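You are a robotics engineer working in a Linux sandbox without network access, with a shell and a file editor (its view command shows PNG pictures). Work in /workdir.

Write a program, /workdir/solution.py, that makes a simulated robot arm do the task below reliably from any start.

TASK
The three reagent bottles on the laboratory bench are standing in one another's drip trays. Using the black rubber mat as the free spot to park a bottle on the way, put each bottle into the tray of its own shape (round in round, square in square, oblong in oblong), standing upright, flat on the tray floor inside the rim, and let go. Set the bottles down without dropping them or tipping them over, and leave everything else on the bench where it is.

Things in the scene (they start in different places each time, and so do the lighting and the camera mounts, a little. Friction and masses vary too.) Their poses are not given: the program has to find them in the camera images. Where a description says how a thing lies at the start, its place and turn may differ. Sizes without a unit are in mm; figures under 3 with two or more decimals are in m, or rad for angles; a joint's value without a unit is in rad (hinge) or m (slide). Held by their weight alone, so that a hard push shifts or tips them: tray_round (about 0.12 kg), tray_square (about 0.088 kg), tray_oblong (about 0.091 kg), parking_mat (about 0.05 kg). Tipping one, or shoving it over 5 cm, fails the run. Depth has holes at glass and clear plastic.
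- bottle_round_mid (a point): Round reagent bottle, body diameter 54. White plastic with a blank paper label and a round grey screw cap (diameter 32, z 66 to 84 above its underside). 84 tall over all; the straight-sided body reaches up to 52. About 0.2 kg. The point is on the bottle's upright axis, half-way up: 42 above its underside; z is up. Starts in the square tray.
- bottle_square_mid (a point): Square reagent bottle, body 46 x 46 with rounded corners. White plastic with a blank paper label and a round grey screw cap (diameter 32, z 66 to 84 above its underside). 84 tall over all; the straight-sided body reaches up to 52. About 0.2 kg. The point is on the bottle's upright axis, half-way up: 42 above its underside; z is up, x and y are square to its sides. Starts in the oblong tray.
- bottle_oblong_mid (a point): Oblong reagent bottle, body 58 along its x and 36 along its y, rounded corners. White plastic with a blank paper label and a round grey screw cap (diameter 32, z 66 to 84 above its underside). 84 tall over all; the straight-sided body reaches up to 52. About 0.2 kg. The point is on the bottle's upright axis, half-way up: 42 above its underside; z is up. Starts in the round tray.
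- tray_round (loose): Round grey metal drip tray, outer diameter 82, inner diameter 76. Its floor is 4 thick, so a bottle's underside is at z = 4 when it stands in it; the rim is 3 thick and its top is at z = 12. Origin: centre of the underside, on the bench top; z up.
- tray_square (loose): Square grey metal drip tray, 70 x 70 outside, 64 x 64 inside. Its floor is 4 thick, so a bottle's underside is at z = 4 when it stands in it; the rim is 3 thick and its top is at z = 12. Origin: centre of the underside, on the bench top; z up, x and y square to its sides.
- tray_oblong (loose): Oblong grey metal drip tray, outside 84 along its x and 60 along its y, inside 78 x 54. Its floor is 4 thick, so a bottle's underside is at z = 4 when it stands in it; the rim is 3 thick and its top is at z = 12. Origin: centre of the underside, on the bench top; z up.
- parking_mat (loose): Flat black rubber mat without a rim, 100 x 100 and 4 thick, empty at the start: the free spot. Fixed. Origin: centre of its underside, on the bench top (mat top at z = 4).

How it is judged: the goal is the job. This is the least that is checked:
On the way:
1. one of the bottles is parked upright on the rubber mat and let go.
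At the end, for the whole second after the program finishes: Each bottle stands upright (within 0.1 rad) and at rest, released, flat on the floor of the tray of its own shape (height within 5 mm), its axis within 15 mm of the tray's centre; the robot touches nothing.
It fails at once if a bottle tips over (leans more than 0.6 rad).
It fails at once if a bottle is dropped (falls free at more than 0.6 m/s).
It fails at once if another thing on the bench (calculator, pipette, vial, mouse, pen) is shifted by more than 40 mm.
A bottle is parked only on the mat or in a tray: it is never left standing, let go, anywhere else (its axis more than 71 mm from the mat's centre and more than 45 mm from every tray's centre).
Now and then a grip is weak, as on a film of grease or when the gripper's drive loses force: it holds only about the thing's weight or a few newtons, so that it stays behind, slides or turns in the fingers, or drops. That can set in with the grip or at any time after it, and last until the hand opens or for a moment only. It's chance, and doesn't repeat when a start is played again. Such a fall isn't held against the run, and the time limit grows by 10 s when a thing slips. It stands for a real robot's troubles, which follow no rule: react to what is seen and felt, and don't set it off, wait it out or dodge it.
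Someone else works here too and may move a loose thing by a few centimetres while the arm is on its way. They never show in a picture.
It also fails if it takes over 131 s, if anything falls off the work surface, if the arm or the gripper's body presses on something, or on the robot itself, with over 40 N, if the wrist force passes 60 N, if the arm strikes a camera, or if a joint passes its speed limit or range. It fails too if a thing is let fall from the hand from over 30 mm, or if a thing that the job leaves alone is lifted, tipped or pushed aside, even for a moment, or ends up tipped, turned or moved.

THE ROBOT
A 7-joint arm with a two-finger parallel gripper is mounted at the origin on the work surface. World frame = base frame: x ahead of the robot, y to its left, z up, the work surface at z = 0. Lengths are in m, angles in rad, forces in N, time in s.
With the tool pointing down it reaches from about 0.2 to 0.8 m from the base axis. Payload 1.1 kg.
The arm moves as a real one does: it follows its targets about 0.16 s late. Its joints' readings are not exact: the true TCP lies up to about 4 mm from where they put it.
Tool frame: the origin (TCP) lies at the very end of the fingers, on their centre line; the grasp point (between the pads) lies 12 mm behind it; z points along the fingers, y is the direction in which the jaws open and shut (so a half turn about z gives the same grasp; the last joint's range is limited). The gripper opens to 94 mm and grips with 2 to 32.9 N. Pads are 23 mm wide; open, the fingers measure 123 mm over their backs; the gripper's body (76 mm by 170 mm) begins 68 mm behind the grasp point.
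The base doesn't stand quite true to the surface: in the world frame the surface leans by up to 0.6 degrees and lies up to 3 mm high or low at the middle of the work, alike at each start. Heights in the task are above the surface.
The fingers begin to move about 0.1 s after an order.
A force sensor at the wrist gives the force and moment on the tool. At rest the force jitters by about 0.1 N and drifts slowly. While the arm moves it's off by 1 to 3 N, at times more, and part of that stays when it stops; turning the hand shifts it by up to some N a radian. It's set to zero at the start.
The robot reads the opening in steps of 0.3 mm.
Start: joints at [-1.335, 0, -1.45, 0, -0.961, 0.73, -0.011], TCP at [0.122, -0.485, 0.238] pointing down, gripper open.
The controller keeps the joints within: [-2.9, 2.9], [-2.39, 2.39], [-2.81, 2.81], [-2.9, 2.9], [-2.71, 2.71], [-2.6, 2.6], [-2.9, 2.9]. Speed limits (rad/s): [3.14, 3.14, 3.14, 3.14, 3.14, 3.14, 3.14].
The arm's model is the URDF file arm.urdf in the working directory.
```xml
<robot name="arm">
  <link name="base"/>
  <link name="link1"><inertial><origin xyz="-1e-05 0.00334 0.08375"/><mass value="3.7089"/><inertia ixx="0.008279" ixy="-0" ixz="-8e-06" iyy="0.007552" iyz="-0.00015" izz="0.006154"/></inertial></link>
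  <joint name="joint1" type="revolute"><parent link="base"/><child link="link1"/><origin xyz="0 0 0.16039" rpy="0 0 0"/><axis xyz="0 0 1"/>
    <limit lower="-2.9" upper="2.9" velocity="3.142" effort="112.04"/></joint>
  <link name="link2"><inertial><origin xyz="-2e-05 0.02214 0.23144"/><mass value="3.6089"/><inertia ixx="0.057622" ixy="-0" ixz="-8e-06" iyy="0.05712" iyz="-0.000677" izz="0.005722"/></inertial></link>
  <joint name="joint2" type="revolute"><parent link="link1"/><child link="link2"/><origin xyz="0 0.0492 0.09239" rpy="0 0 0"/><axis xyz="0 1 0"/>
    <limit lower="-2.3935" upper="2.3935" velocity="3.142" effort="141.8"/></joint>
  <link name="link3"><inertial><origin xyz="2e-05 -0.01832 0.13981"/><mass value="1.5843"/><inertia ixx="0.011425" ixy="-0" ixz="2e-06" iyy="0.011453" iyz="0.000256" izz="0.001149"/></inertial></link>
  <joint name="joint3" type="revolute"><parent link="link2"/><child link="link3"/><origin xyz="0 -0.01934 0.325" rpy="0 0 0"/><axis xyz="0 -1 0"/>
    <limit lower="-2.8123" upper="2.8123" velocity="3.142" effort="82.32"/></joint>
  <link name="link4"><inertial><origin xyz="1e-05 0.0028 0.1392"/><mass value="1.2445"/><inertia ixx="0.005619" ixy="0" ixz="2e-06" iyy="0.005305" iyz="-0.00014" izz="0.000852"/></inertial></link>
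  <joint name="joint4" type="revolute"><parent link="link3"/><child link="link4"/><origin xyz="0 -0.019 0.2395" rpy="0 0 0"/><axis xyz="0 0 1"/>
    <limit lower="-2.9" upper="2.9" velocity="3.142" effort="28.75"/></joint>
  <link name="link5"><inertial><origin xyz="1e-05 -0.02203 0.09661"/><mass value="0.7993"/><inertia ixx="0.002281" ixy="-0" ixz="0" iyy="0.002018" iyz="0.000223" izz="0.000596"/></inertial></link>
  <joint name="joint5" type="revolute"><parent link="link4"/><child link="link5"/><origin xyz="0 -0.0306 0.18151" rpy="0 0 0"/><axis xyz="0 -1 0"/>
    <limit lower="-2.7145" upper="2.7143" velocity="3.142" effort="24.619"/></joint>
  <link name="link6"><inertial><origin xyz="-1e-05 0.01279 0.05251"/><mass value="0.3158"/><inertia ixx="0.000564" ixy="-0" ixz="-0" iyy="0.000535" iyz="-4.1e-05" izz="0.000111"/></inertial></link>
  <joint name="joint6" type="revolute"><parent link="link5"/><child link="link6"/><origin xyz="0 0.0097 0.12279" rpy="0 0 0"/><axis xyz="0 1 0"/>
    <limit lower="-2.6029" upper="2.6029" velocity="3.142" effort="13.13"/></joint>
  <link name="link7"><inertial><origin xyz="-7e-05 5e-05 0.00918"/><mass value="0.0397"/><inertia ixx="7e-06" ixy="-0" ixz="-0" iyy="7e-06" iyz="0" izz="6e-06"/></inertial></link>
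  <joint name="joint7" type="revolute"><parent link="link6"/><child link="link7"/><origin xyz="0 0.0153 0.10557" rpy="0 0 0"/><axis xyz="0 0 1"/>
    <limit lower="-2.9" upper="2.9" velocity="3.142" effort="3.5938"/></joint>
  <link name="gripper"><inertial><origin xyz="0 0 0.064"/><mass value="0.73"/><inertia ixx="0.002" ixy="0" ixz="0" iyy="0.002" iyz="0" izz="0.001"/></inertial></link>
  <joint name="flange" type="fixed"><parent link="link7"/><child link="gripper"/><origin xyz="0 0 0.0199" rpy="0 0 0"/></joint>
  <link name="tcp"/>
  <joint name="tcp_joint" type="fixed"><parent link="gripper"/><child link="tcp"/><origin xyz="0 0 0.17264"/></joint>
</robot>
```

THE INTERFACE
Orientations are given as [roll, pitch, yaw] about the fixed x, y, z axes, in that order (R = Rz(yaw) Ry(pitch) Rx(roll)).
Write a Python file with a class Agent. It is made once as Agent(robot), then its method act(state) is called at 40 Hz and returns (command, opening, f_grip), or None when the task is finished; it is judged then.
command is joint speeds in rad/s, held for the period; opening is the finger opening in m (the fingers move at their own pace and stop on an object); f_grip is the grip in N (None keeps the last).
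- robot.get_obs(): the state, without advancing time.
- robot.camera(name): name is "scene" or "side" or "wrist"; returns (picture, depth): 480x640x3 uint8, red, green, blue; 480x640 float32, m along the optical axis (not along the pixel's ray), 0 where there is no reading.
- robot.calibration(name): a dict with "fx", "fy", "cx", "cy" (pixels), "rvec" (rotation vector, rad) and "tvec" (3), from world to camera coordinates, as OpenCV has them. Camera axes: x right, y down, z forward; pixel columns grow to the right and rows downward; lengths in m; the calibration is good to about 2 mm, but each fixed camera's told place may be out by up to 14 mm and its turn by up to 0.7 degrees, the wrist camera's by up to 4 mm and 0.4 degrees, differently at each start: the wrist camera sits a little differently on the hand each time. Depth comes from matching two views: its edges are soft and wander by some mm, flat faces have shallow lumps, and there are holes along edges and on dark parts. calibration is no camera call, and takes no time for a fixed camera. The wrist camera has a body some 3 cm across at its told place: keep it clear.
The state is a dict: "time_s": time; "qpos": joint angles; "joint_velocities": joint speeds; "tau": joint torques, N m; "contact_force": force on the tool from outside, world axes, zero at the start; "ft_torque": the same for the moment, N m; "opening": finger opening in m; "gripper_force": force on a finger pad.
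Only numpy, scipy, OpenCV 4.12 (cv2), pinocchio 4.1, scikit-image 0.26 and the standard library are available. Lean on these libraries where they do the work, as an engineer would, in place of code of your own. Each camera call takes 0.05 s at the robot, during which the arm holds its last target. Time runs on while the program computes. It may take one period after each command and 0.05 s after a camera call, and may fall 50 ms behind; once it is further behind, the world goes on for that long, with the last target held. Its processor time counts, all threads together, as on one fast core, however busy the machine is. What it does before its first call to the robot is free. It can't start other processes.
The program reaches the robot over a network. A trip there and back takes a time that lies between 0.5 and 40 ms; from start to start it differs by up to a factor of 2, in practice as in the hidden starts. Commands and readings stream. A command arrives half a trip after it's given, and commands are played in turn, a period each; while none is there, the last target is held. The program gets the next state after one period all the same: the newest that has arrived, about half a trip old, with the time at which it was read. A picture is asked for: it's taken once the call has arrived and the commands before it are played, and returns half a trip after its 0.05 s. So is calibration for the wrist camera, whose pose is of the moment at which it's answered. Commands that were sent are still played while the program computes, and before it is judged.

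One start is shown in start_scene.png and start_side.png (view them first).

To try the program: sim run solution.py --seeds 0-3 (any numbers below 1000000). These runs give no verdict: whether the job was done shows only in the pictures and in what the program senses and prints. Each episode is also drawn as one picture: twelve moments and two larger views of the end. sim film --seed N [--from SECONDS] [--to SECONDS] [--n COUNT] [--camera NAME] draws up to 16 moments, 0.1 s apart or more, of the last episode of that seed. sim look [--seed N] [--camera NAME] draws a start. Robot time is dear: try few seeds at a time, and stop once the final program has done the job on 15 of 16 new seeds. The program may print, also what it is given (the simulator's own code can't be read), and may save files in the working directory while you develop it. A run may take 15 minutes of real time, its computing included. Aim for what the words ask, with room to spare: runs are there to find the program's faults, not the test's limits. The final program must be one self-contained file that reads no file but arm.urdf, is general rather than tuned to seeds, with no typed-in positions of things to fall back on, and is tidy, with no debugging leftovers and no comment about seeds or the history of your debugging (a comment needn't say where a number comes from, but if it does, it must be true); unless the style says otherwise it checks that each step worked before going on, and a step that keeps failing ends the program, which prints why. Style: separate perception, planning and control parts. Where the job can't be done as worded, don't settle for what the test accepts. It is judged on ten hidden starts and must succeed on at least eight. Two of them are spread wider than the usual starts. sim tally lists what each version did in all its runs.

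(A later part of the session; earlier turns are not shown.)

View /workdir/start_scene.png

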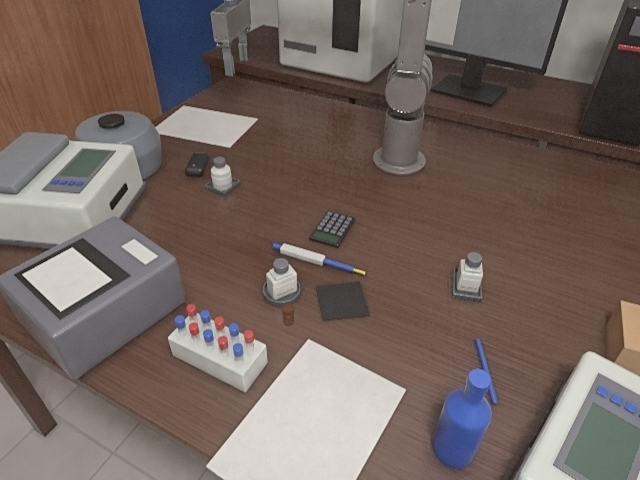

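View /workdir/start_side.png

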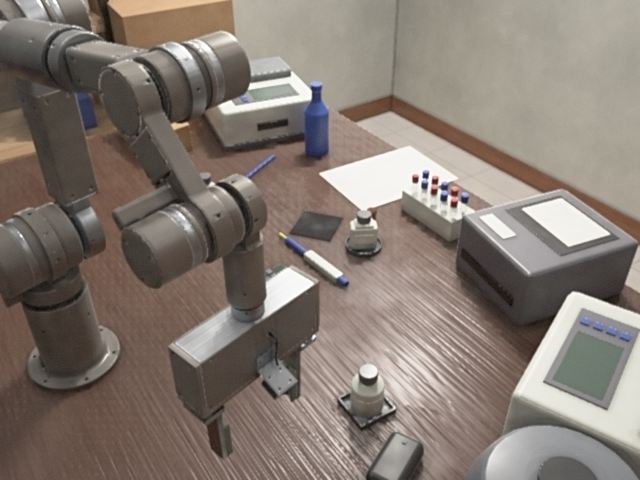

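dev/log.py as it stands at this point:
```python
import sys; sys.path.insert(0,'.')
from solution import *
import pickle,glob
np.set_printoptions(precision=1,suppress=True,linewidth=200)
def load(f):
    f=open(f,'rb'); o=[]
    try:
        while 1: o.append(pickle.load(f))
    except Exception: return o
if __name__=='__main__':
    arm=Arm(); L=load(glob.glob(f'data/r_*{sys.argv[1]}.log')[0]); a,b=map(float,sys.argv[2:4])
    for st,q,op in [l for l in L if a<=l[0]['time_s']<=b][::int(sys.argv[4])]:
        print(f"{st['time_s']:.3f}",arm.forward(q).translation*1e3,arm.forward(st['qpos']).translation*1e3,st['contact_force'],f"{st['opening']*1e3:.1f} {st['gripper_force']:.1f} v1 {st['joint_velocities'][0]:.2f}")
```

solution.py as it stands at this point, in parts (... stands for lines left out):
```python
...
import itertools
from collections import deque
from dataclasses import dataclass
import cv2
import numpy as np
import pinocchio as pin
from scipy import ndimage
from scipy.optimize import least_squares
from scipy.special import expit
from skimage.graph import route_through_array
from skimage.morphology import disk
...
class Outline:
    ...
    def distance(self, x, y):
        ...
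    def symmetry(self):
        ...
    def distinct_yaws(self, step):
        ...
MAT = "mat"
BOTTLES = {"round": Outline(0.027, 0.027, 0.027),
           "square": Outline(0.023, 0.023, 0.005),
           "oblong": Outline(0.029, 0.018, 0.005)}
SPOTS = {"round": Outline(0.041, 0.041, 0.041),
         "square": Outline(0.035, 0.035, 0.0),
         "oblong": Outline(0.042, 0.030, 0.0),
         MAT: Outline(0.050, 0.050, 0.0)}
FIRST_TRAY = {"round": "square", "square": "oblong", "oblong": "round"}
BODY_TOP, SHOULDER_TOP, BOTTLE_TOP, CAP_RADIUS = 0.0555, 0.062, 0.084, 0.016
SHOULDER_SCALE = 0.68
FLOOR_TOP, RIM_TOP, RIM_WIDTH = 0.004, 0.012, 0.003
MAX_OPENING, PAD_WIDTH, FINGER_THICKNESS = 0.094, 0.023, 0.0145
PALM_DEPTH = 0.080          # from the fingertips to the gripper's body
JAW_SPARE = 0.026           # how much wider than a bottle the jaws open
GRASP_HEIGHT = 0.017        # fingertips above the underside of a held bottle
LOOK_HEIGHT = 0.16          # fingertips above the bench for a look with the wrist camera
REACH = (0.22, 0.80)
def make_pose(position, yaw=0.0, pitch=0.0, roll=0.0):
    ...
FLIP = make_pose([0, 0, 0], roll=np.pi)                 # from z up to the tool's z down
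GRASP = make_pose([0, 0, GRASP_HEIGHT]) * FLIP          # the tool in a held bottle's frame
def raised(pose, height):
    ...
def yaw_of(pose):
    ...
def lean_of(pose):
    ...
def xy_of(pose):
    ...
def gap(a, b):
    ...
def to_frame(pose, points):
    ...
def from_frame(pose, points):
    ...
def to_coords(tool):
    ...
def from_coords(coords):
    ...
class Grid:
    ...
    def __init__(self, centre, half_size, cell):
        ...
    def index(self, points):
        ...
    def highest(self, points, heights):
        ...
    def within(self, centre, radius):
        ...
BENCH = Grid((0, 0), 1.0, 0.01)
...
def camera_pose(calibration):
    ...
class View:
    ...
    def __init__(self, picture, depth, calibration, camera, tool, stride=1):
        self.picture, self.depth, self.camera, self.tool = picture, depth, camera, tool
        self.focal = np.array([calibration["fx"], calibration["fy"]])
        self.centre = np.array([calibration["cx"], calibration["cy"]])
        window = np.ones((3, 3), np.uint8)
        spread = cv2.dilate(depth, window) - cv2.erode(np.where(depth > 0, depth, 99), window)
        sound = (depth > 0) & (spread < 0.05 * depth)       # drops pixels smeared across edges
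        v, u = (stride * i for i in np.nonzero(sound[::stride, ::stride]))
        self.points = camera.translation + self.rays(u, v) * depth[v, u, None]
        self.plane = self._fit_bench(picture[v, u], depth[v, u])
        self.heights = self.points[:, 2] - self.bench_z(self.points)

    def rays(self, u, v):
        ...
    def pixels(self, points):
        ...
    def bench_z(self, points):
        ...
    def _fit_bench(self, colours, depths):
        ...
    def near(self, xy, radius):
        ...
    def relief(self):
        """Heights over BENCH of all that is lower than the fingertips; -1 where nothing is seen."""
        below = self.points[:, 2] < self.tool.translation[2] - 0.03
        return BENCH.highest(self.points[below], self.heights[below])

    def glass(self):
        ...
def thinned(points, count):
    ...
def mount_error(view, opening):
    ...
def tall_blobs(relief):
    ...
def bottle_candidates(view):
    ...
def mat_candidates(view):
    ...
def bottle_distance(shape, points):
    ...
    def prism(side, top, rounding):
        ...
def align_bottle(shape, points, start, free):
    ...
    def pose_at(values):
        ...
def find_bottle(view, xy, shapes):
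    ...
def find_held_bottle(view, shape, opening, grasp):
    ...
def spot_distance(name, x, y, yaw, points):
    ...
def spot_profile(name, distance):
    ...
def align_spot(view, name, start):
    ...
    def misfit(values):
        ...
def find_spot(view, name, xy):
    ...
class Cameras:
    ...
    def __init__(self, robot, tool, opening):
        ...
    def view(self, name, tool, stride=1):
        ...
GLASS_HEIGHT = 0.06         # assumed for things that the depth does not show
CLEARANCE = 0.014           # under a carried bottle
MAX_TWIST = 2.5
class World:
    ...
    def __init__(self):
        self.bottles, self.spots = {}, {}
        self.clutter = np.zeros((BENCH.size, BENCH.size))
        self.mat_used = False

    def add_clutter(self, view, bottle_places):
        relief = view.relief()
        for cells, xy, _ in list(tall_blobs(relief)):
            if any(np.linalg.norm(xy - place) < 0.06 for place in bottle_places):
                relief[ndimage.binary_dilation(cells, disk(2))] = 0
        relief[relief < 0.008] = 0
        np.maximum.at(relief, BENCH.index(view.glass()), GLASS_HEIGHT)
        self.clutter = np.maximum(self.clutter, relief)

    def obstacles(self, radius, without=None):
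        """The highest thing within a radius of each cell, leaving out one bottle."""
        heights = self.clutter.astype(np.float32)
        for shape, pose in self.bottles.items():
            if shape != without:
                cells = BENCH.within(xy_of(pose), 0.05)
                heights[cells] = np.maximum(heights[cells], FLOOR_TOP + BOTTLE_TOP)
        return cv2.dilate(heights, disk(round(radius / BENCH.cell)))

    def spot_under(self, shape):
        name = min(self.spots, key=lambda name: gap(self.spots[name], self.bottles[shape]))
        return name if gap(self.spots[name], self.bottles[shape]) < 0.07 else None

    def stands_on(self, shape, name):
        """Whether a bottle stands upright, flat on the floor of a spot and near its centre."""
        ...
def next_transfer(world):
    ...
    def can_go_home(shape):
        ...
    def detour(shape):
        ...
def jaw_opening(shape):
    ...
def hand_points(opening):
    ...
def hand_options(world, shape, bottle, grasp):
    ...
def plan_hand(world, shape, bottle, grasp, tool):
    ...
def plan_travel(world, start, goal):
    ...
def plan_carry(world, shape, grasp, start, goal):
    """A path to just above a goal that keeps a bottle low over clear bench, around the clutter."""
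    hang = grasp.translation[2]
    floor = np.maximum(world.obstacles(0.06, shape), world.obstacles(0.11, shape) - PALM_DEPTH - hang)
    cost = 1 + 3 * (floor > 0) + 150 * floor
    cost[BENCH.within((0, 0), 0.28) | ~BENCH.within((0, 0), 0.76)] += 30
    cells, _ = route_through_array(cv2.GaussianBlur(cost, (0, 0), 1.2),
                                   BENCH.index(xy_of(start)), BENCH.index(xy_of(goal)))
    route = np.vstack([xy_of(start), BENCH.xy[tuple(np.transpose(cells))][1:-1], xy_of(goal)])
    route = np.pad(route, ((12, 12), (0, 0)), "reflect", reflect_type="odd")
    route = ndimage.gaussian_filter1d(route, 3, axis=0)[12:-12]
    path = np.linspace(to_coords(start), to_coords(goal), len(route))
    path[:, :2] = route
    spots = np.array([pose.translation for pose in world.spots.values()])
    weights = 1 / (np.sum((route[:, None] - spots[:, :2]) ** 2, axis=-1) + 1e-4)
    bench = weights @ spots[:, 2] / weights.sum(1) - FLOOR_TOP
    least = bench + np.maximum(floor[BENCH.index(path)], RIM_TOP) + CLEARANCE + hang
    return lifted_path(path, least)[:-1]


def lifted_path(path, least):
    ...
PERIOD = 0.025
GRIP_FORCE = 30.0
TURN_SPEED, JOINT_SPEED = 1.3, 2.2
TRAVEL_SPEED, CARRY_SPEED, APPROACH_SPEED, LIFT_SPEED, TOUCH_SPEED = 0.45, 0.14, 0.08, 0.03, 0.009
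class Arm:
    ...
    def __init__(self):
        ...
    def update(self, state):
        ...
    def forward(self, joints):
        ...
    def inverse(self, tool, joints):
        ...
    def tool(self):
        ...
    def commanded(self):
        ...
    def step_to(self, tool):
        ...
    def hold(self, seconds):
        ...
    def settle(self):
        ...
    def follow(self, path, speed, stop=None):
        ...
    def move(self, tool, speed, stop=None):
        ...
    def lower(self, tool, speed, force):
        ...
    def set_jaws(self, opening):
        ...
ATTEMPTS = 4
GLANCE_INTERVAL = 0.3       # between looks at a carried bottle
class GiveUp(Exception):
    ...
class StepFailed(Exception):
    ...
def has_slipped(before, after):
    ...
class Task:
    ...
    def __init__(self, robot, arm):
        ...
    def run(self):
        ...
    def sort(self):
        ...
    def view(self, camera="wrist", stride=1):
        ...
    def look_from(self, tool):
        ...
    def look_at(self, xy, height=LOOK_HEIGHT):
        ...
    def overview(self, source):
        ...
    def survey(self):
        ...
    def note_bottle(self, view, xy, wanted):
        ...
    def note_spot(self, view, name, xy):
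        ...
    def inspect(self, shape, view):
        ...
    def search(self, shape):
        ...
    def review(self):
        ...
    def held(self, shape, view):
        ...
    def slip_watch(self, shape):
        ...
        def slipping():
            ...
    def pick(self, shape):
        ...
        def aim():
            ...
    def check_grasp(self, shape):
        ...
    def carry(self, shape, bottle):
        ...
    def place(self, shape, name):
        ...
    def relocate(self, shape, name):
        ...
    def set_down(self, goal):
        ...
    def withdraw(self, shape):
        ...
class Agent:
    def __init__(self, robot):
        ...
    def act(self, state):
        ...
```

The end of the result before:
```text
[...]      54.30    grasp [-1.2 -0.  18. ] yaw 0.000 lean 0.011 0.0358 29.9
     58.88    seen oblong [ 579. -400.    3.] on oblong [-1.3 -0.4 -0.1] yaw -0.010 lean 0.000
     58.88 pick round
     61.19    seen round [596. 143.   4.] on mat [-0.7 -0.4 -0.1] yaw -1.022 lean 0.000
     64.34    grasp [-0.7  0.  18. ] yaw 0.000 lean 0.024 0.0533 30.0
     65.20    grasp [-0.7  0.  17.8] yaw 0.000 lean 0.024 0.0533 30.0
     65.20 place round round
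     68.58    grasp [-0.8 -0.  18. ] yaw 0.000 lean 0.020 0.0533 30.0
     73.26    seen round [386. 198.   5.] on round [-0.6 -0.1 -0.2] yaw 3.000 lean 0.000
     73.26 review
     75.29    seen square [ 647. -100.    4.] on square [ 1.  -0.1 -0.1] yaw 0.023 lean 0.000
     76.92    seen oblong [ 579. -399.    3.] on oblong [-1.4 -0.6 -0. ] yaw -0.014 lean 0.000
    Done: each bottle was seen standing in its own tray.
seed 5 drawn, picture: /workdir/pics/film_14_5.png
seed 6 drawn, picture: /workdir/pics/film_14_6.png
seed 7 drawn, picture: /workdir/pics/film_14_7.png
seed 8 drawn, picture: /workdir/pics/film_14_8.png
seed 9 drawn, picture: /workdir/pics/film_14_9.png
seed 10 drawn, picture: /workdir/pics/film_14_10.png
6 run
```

```bash
cd /workdir; cat > dev/t3.py <<'E'
import sys; sys.path.insert(0,'.')
from solution import *
import solution
import glob,pickle,time
np.set_printoptions(precision=4,suppress=True,linewidth=200)
def lv(f):
    st,name,stride,pic,de,c,cam,tool=pickle.load(open(f,'rb'))
    if pic is None: pic=np.full((480,640,3),100,np.uint8)
    v=View(pic,de,c,pin.SE3(cam),pin.SE3(tool),stride); v.st=st; v.name=name; v.stride=stride; return v
if __name__=='__main__':
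  o=solution.align_bottle
  def ab(shape,points,start,free):
    r=o(shape,points,start,free); print('   ',shape,len(free),round(r[0],3),round(lean_of(r[1]),3),end=';'); return r
  solution.align_bottle=ab; ims=[]
  for p in ('8064_030.4','8844_060.5','4016_023.4'):
    v=lv(sorted(glob.glob(f'data/r_*{p}*.img'))[0]); print([(c.sum(),xy,t) for c,xy,t in tall_blobs(v.relief())])
    for xy in bottle_candidates(v): print(find_bottle(v,xy,BOTTLES))
    h=cv2.applyColorMap(np.clip((v.depth-.22)/.12*255,0,255).astype(np.uint8),cv2.COLORMAP_TURBO); h[v.depth==0]=0
    ims.append(np.vstack([v.picture[150:330,270:470,::-1],h[150:330,270:470]]))
  cv2.imwrite('pics/a.png',cv2.resize(np.hstack(ims),None,fx=2,fy=2))
E
python3 dev/t3.py
```

View /workdir/pics/a.png

View /workdir/pics/film_14_10.png

```text
[(np.int64(8), array([ 0.5475, -0.0962]), np.float64(0.05478960278408549)), (np.int64(30), array([0.68, 0.09]), np.float64(0.13547739673632642)), (np.int64(6), array([0.785, 0.375]), np.float64(0.054858961018102094)), (np.int64(46), array([0.837, 0.032]), np.float64(0.09846276629313858))]
[(np.int64(30), array([0.4333, 0.2747]), np.float64(0.0956828146251466)), (np.int64(28), array([0.61, 0.2 ]), np.float64(0.11901439548871516))]
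    round 6 0.715 0.028;    square 6 0.984 0.013;    oblong 6 0.877 0.09;    square 4 0.982 0.0;('square', SE3(array([[ 0.2197, -0.9756,  0.    ,  0.4338],[ 0.9756,  0.2197,  0.    ,  0.274 ],[ 0.    ,  0.    ,  1.    ,  0.0099],[ 0.    ,  0.    ,  0.    ,  1.    ]])))
[(np.int64(16), array([ 0.4221, -0.5957]), np.float64(0.0617014388555813)), (np.int64(30), array([ 0.57, -0.36]), np.float64(0.12424643872915164))]
```

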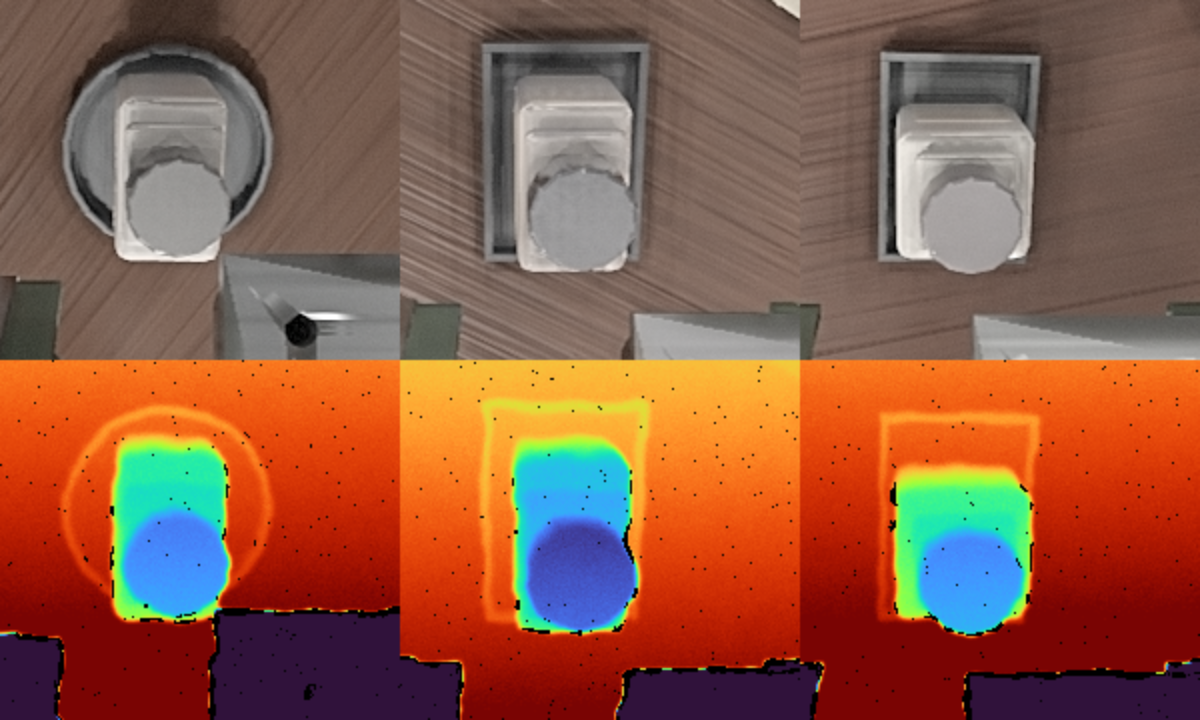

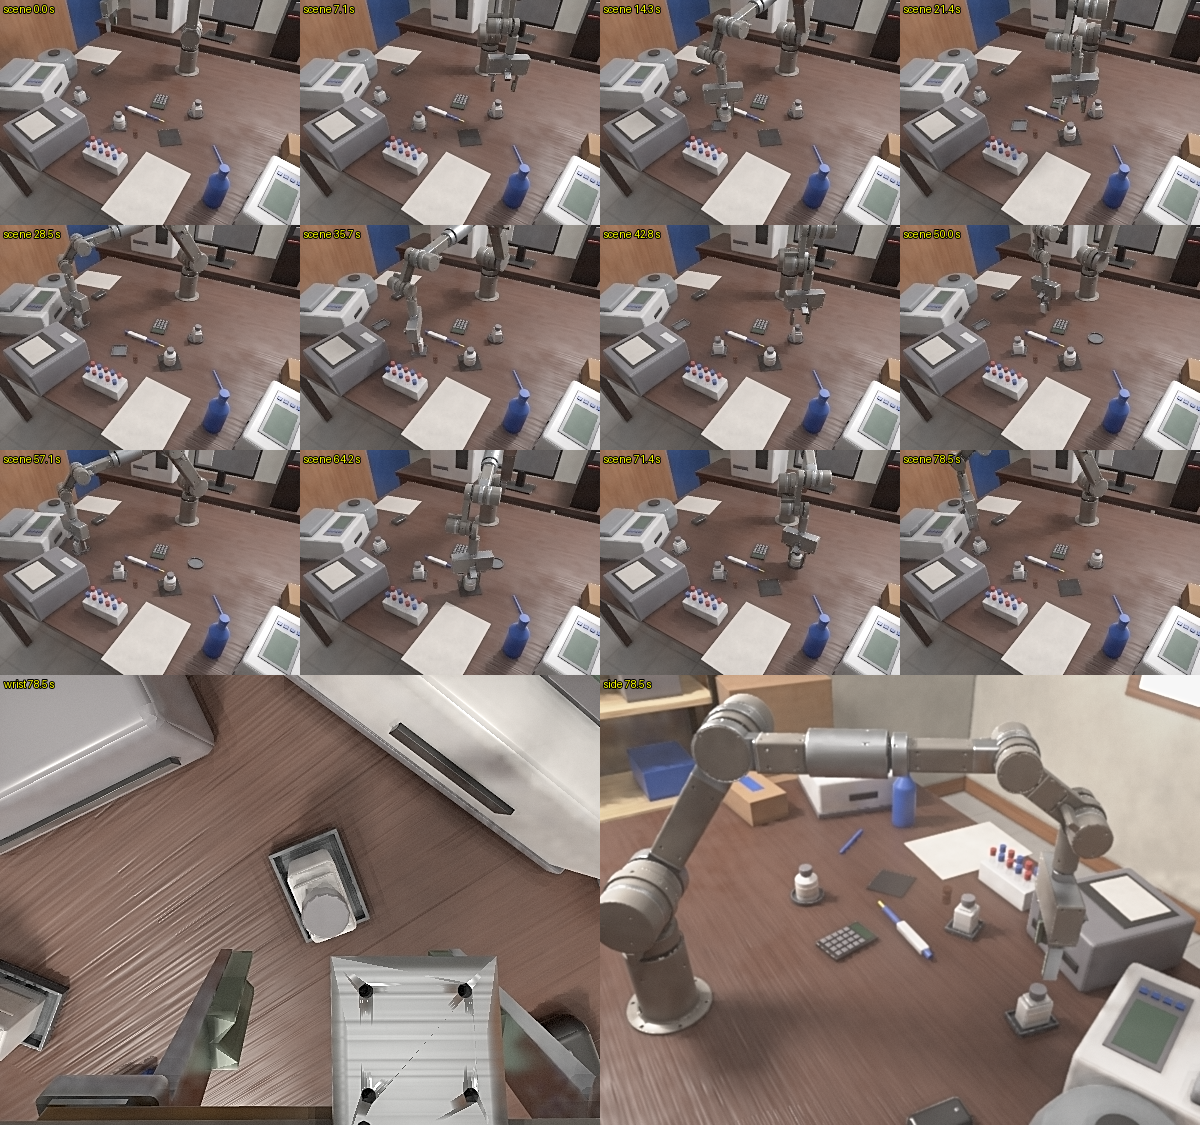

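```bash
cd /workdir; python3 - <<'E'
s=open('solution.py').read()
s=s.replace('''across edges
''','''across edges
        sound &= cv2.blur(sound.astype(np.float32), (5, 5)) > 0.45
''')
open('solution.py','w').write(s)
E
python3 dev/t3.py | cut -c1-200; cat > dev/t4.py <<'E'
import sys; sys.path.insert(0,'dev')
from t3 import *
from log import load
arm=Arm(); ims=[]
for f in sorted(glob.glob('data/r_*.log'))[-6:]:
    fs=sorted(glob.glob(f[:-4]+'_*.img')); vs=[lv(x) for x in fs[:6]]; sc=[v for v in vs if v.name=='scene'][0]; w=World(); pl=bottle_candidates(sc)
    for v in [sc]+vs[2:]: w.add_clutter(v,pl)
    I=cv2.applyColorMap(np.clip(w.clutter/.12*255,0,255).astype(np.uint8),cv2.COLORMAP_TURBO); I=cv2.resize(I,None,fx=5,fy=5,interpolation=0)
    for st,q,op in load(f):
        p=arm.forward(st['qpos']).translation
        if st['gripper_force']>1: cv2.circle(I,(int((p[1]+1.005)*500),int((p[0]+1.005)*500)),1,(255,255,255) if p[2]<.056 else (0,255,255) if p[2]<.07 else (0,0,255),-1)
    ims.append(I[560:960,200:800])
cv2.imwrite('pics/a.png',np.vstack([np.hstack(ims[:3]),np.hstack(ims[3:])]))
E
python3 dev/t4.py; python3 dev/log.py 9067 27.2 29.6 3
```

View /workdir/pics/a.png

```text
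[(np.int64(8), array([ 0.5475, -0.0962]), np.float64(0.054877096703823444)), (np.int64(27), array([0.665 , 0.0571]), np.float64(0.09101132052116227)), (np.int64(6), array([0.785, 0.375]), np.float64(0
    round 6 0.857 0.011;    square 6 0.851 0.026;    oblong 6 0.974 0.008;    oblong 4 0.974 0.0;('oblong', SE3(array([[-0.5673, -0.8235,  0.    ,  0.6634],[ 0.8235, -0.5673,  0.    ,  0.0591],[ 0.   
[(np.int64(28), array([0.435, 0.275]), np.float64(0.08975958106904436)), (np.int64(26), array([0.6371, 0.175 ]), np.float64(0.09049621864288909))]
    round 6 0.722 0.03;    square 6 0.986 0.01;    oblong 6 0.874 0.093;    square 4 0.985 0.0;('square', SE3(array([[ 0.2148, -0.9767,  0.    ,  0.4338],[ 0.9767,  0.2148,  0.    ,  0.274 ],[ 0.    ,
    round 6 0.874 0.024;    square 6 0.889 0.033;    oblong 6 0.987 0.008;    oblong 4 0.984 0.0;('oblong', SE3(array([[ 0.8686, -0.4956,  0.    ,  0.6382],[ 0.4956,  0.8686,  0.    ,  0.1739],[ 0.   
[(np.int64(16), array([ 0.4221, -0.5957]), np.float64(0.061715710533327695)), (np.int64(26), array([ 0.5754, -0.4015]), np.float64(0.09026565927836301))]
    round 6 0.839 0.011;    square 6 0.994 0.019;    oblong 6 0.87 0.059;    square 4 0.99 0.0;('square', SE3(array([[ 0.176 , -0.9844,  0.    ,  0.5772],[ 0.9844,  0.176 ,  0.    , -0.4002],[ 0.    ,
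27.217 [584.  221.6  24.3] [584.2 221.5  26.3] [ 7.6  4.7 -0.6] 79.9 0.0 v1 0.00
27.292 [584.  221.6  24.3] [584.3 221.6  25.2] [ 7.4  5.2 -0.1] 79.9 0.0 v1 0.00
27.367 [584.  221.6  24.3] [584.6 221.7  25.1] [7.6 5.  0.2] 79.9 0.0 v1 0.00
27.442 [584.  221.6  24.3] [584.7 221.7  25.1] [7.6 5.1 0. ] 79.9 0.0 v1 -0.00
27.517 [584.  221.6  24.3] [584.7 221.7  25.1] [7.8 4.9 0.2] 78.7 0.0 v1 -0.00
27.592 [584.  221.6  24.3] [584.7 221.7  25.1] [ 7.6  4.9 -0. ] 67.3 0.0 v1 -0.00
27.667 [584.  221.6  24.3] [584.8 221.8  25.2] [5.4 8.  0.3] 53.6 31.0 v1 0.01
27.742 [584.  221.6  24.3] [584.8 221.7  25.2] [7.5 4.8 0.8] 53.3 30.0 v1 -0.00
27.817 [584.  221.6  24.3] [584.8 221.7  25.1] [7.8 4.6 0.7] 53.3 30.0 v1 -0.00
27.942 [584.  221.6  24.8] [584.8 221.7  25.1] [7.6 4.8 0.7] 53.3 30.0 v1 -0.00
28.017 [584.  221.6  26.6] [584.8 221.7  25.1] [7.5 4.8 0.7] 53.3 30.0 v1 -0.00
28.092 [584.  221.6  28.8] [584.8 221.7  25.1] [7.6 4.7 0.7] 53.3 30.0 v1 0.00
28.167 [584.  221.6  31.1] [584.6 221.6  25.2] [8.5 5.  0.1] 53.3 30.0 v1 -0.00
28.242 [584.  221.6  33.3] [583.4 221.2  25.2] [8.1 4.9 0.8] 53.3 30.0 v1 0.00
28.317 [584.  221.6  35.4] [581.8 220.6  25.6] [ 6.8  4.3 -2.7] 53.3 30.0 v1 -0.00
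28.392 [584.  221.6  36.3] [581.3 220.4  27.6] [ 7.4  5.  -2.5] 53.3 30.0 v1 0.00
28.467 [584.  221.6  36.3] [581.2 220.4  30.4] [ 7.7  4.5 -2.1] 53.3 30.0 v1 -0.00
28.542 [584.  221.6  36.3] [581.2 220.4  32.6] [ 7.6  5.1 -2.5] 53.3 30.0 v1 -0.00
28.617 [584.  221.6  36.3] [581.4 220.5  33.8] [ 7.8  4.8 -2.1] 53.3 30.0 v1 -0.00
28.692 [584.  221.6  36.4] [581.4 220.5  34.3] [ 7.4  5.  -2.1] 53.3 30.0 v1 0.00
28.825 [584.  221.6  37.8] [582.7 220.9  35.3] [ 7.2  4.9 -2.1] 53.3 30.0 v1 -0.00
28.900 [584.  221.6  42.3] [583.5 221.3  36.2] [ 7.6  4.6 -2.4] 53.3 30.0 v1 0.00
28.975 [584.  221.6  48.2] [583.6 221.3  37.8] [ 7.4  4.9 -2.2] 53.3 30.0 v1 -0.00
29.100 [584.  221.6  54.2] [584.1 221.4  44.7] [ 7.3  5.  -2.2] 53.3 30.0 v1 -0.00
29.175 [584.  221.6  60.1] [584.7 221.7  49.2] [ 7.8  5.2 -2.2] 53.3 30.0 v1 0.00
29.250 [584.  221.6  66.1] [584.5 221.6  53.9] [ 7.1  4.6 -2.3] 53.3 30.0 v1 -0.00
29.375 [584.  221.6  72. ] [584.7 221.7  63.2] [ 7.1  4.8 -2.2] 53.3 30.0 v1 -0.00
29.450 [584.  221.6  78. ] [585.1 221.9  68. ] [ 7.2  4.7 -1.9] 53.3 30.0 v1 -0.00
29.525 [584.  221.6  83.9] [584.7 221.7  72.1] [ 7.4  4.8 -2.5] 53.3 30.0 v1 -0.00
29.600 [584.  221.6  89.9] [584.4 221.6  77.1] [ 7.5  4.6 -2.6] 53.3 30.0 v1 -0.00
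```

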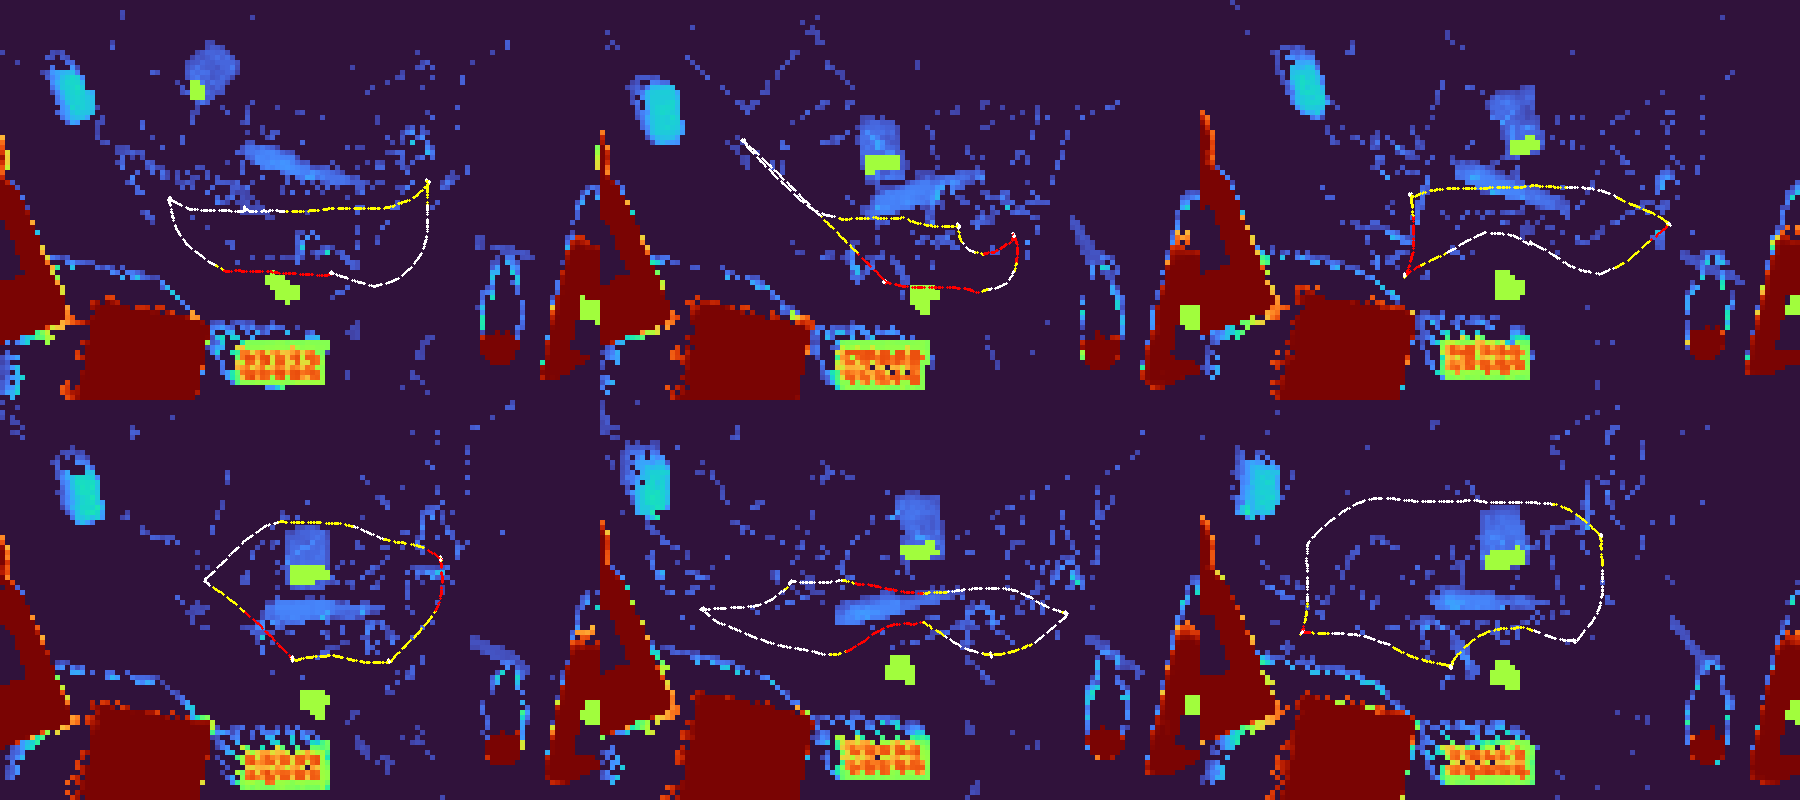

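```bash
cd /workdir; python3 - <<'E'
s=open('solution.py').read()
a=s.index('        window = np.ones((3, 3)'); b=s.index('        self.points = camera.translation')
s=s[:a]+'''        filled = np.where(depth > 0, depth, 99)
        spread = cv2.dilate(depth, np.ones((3, 3))) - cv2.erode(filled, np.ones((3, 3)))
        sound = (depth > 0) & (spread < 0.05 * depth)       # drops pixels smeared across edges
        sound &= cv2.blur(sound.astype(np.float32), (5, 5)) > 0.45
        v, u = (stride * i for i in np.nonzero(sound[::stride, ::stride]))
        self.behind_edge = cv2.erode(filled, np.ones((9, 9)))[v, u] < 0.965 * depth[v, u]
'''+s[b:]
s=s.replace('''        below = self.points[:, 2] < self.tool.translation[2] - 0.03
        return BENCH.highest(self.points[below], self.heights[below])''','''        use = (self.points[:, 2] < self.tool.translation[2] - 0.03) & ~self.behind_edge
        return BENCH.highest(self.points[use], self.heights[use])''')
a=s.index('        self.clutter = np.zeros'); b=s.index('    def spot_under')
s=s[:a]+'''        self.clutter = np.zeros((BENCH.size, BENCH.size))
        self.glass = np.zeros((BENCH.size, BENCH.size), bool)
        self.mat_used = False

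    def add_clutter(self, view, bottle_places):
        """Merge a view into the map, without the bottles. Bench that is seen bare is cleared."""
        relief = view.relief()
        for cells, xy, _ in list(tall_blobs(relief)):
            if any(np.linalg.norm(xy - place) < 0.06 for place in bottle_places):
                relief[ndimage.binary_dilation(cells, disk(2))] = 0
        bare = np.abs(relief) < 0.008
        self.clutter = np.where(bare, 0, np.maximum(self.clutter, relief))
        self.glass[BENCH.index(view.glass())] = True

    def obstacles(self, radius, without=None):
        """The highest thing within a radius of each cell, leaving out one bottle."""
        heights = np.maximum(self.clutter, GLASS_HEIGHT * self.glass)
        for shape, pose in self.bottles.items():
            if shape != without:
                cells = BENCH.within(xy_of(pose), 0.04)
                heights[cells] = np.maximum(heights[cells], FLOOR_TOP + BOTTLE_TOP)
        return cv2.dilate(heights, disk(round(radius / BENCH.cell)))

'''+s[b:]
s=s.replace('''    cost = 1 + 3 * (floor > 0) + 150 * floor
''','''    cost = 1 + 300 * np.maximum(floor - RIM_TOP, 0)
    cost += sum(3 * (world.obstacles(radius, shape) > 0) for radius in (0.02, 0.04, 0.06))
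''')
open('solution.py','w').write(s)
E
cat > dev/t4.py <<'E'
import sys; sys.path.insert(0,'dev')
from t3 import *
ims=[]
for f in sorted(glob.glob('data/r_*.log'))[-6:]:
    fs=sorted(glob.glob(f[:-4]+'_*.img')); vs=[lv(x) for x in fs[:6]]; sc=[v for v in vs if v.name=='scene'][0]; w=World(); pl=bottle_candidates(sc); mats=mat_candidates(sc); print([(int(c.sum()),round(float(t),3)) for c,xy,t in tall_blobs(sc.relief()) if any(np.allclose(xy,p) for p in pl)],mats)
    T=Task.__new__(Task); T.world=w
    for v in [sc]+vs[2:]:
        w.add_clutter(v,pl)
        if v is sc: continue
        xy=xy_of(v.tool)
        if np.linalg.norm(xy-mats[0])<.02: T.note_spot(v,MAT,xy)
        else: sh=T.note_bottle(v,xy,BOTTLES); T.note_spot(v,FIRST_TRAY[sh],xy)
    I=cv2.applyColorMap(np.clip(np.maximum(w.clutter,w.glass*.06)/.12*255,0,255).astype(np.uint8),cv2.COLORMAP_TURBO); I=cv2.resize(I,None,fx=5,fy=5,interpolation=0); L=0
    while tr:=next_transfer(w):
        sh,n=tr; a=plan_hand(w,sh,w.bottles[sh],GRASP,v.tool); b=plan_hand(w,sh,w.spots[n],GRASP,a); P=plan_carry(w,sh,GRASP,a,b); w.bottles[sh]=w.spots[n]; w.mat_used=True; L+=np.linalg.norm(np.diff(P[:,:3],axis=0),axis=1).sum()
        for p in P: cv2.circle(I,(int((p[1]+1.005)*500),int((p[0]+1.005)*500)),2,(255,255,255) if p[2]<.052 else (0,255,255) if p[2]<.066 else (0,0,255),-1)
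        cv2.circle(I,(int((p[1]+1.005)*500),int((p[0]+1.005)*500)),20,(255,255,255))
    print(L)
    ims.append(I[560:960,200:800])
cv2.imwrite('pics/a.png',np.vstack([np.hstack(ims[:3]),np.hstack(ims[3:])]))
E
python3 dev/t4.py
```

View /workdir/pics/a.png

```text
[(30, 0.092), (31, 0.09), (32, 0.092)] [array([ 0.53, -0.12]), array([ 0.54, -0.12])]
1.803523011892918
[(32, 0.091), (33, 0.09), (32, 0.089)] [array([ 0.39, -0.34]), array([ 0.4 , -0.33])]
2.0953980790483246
[(31, 0.088), (32, 0.091), (30, 0.092)] [array([0.59, 0.06]), array([0.36, 0.03])]
1.7379962766844945
[(30, 0.09), (34, 0.09), (27, 0.091)] [array([ 0.49, -0.2 ]), array([0.42, 0.  ])]
1.4202605426823138
[(31, 0.087), (30, 0.09), (26, 0.091)] [array([ 0.48, -0.21]), array([ 0.49, -0.21])]
3.6097411140020936
[(26, 0.089), (28, 0.087), (33, 0.092)] [array([0.6 , 0.15])]
1.9766273006008979
```

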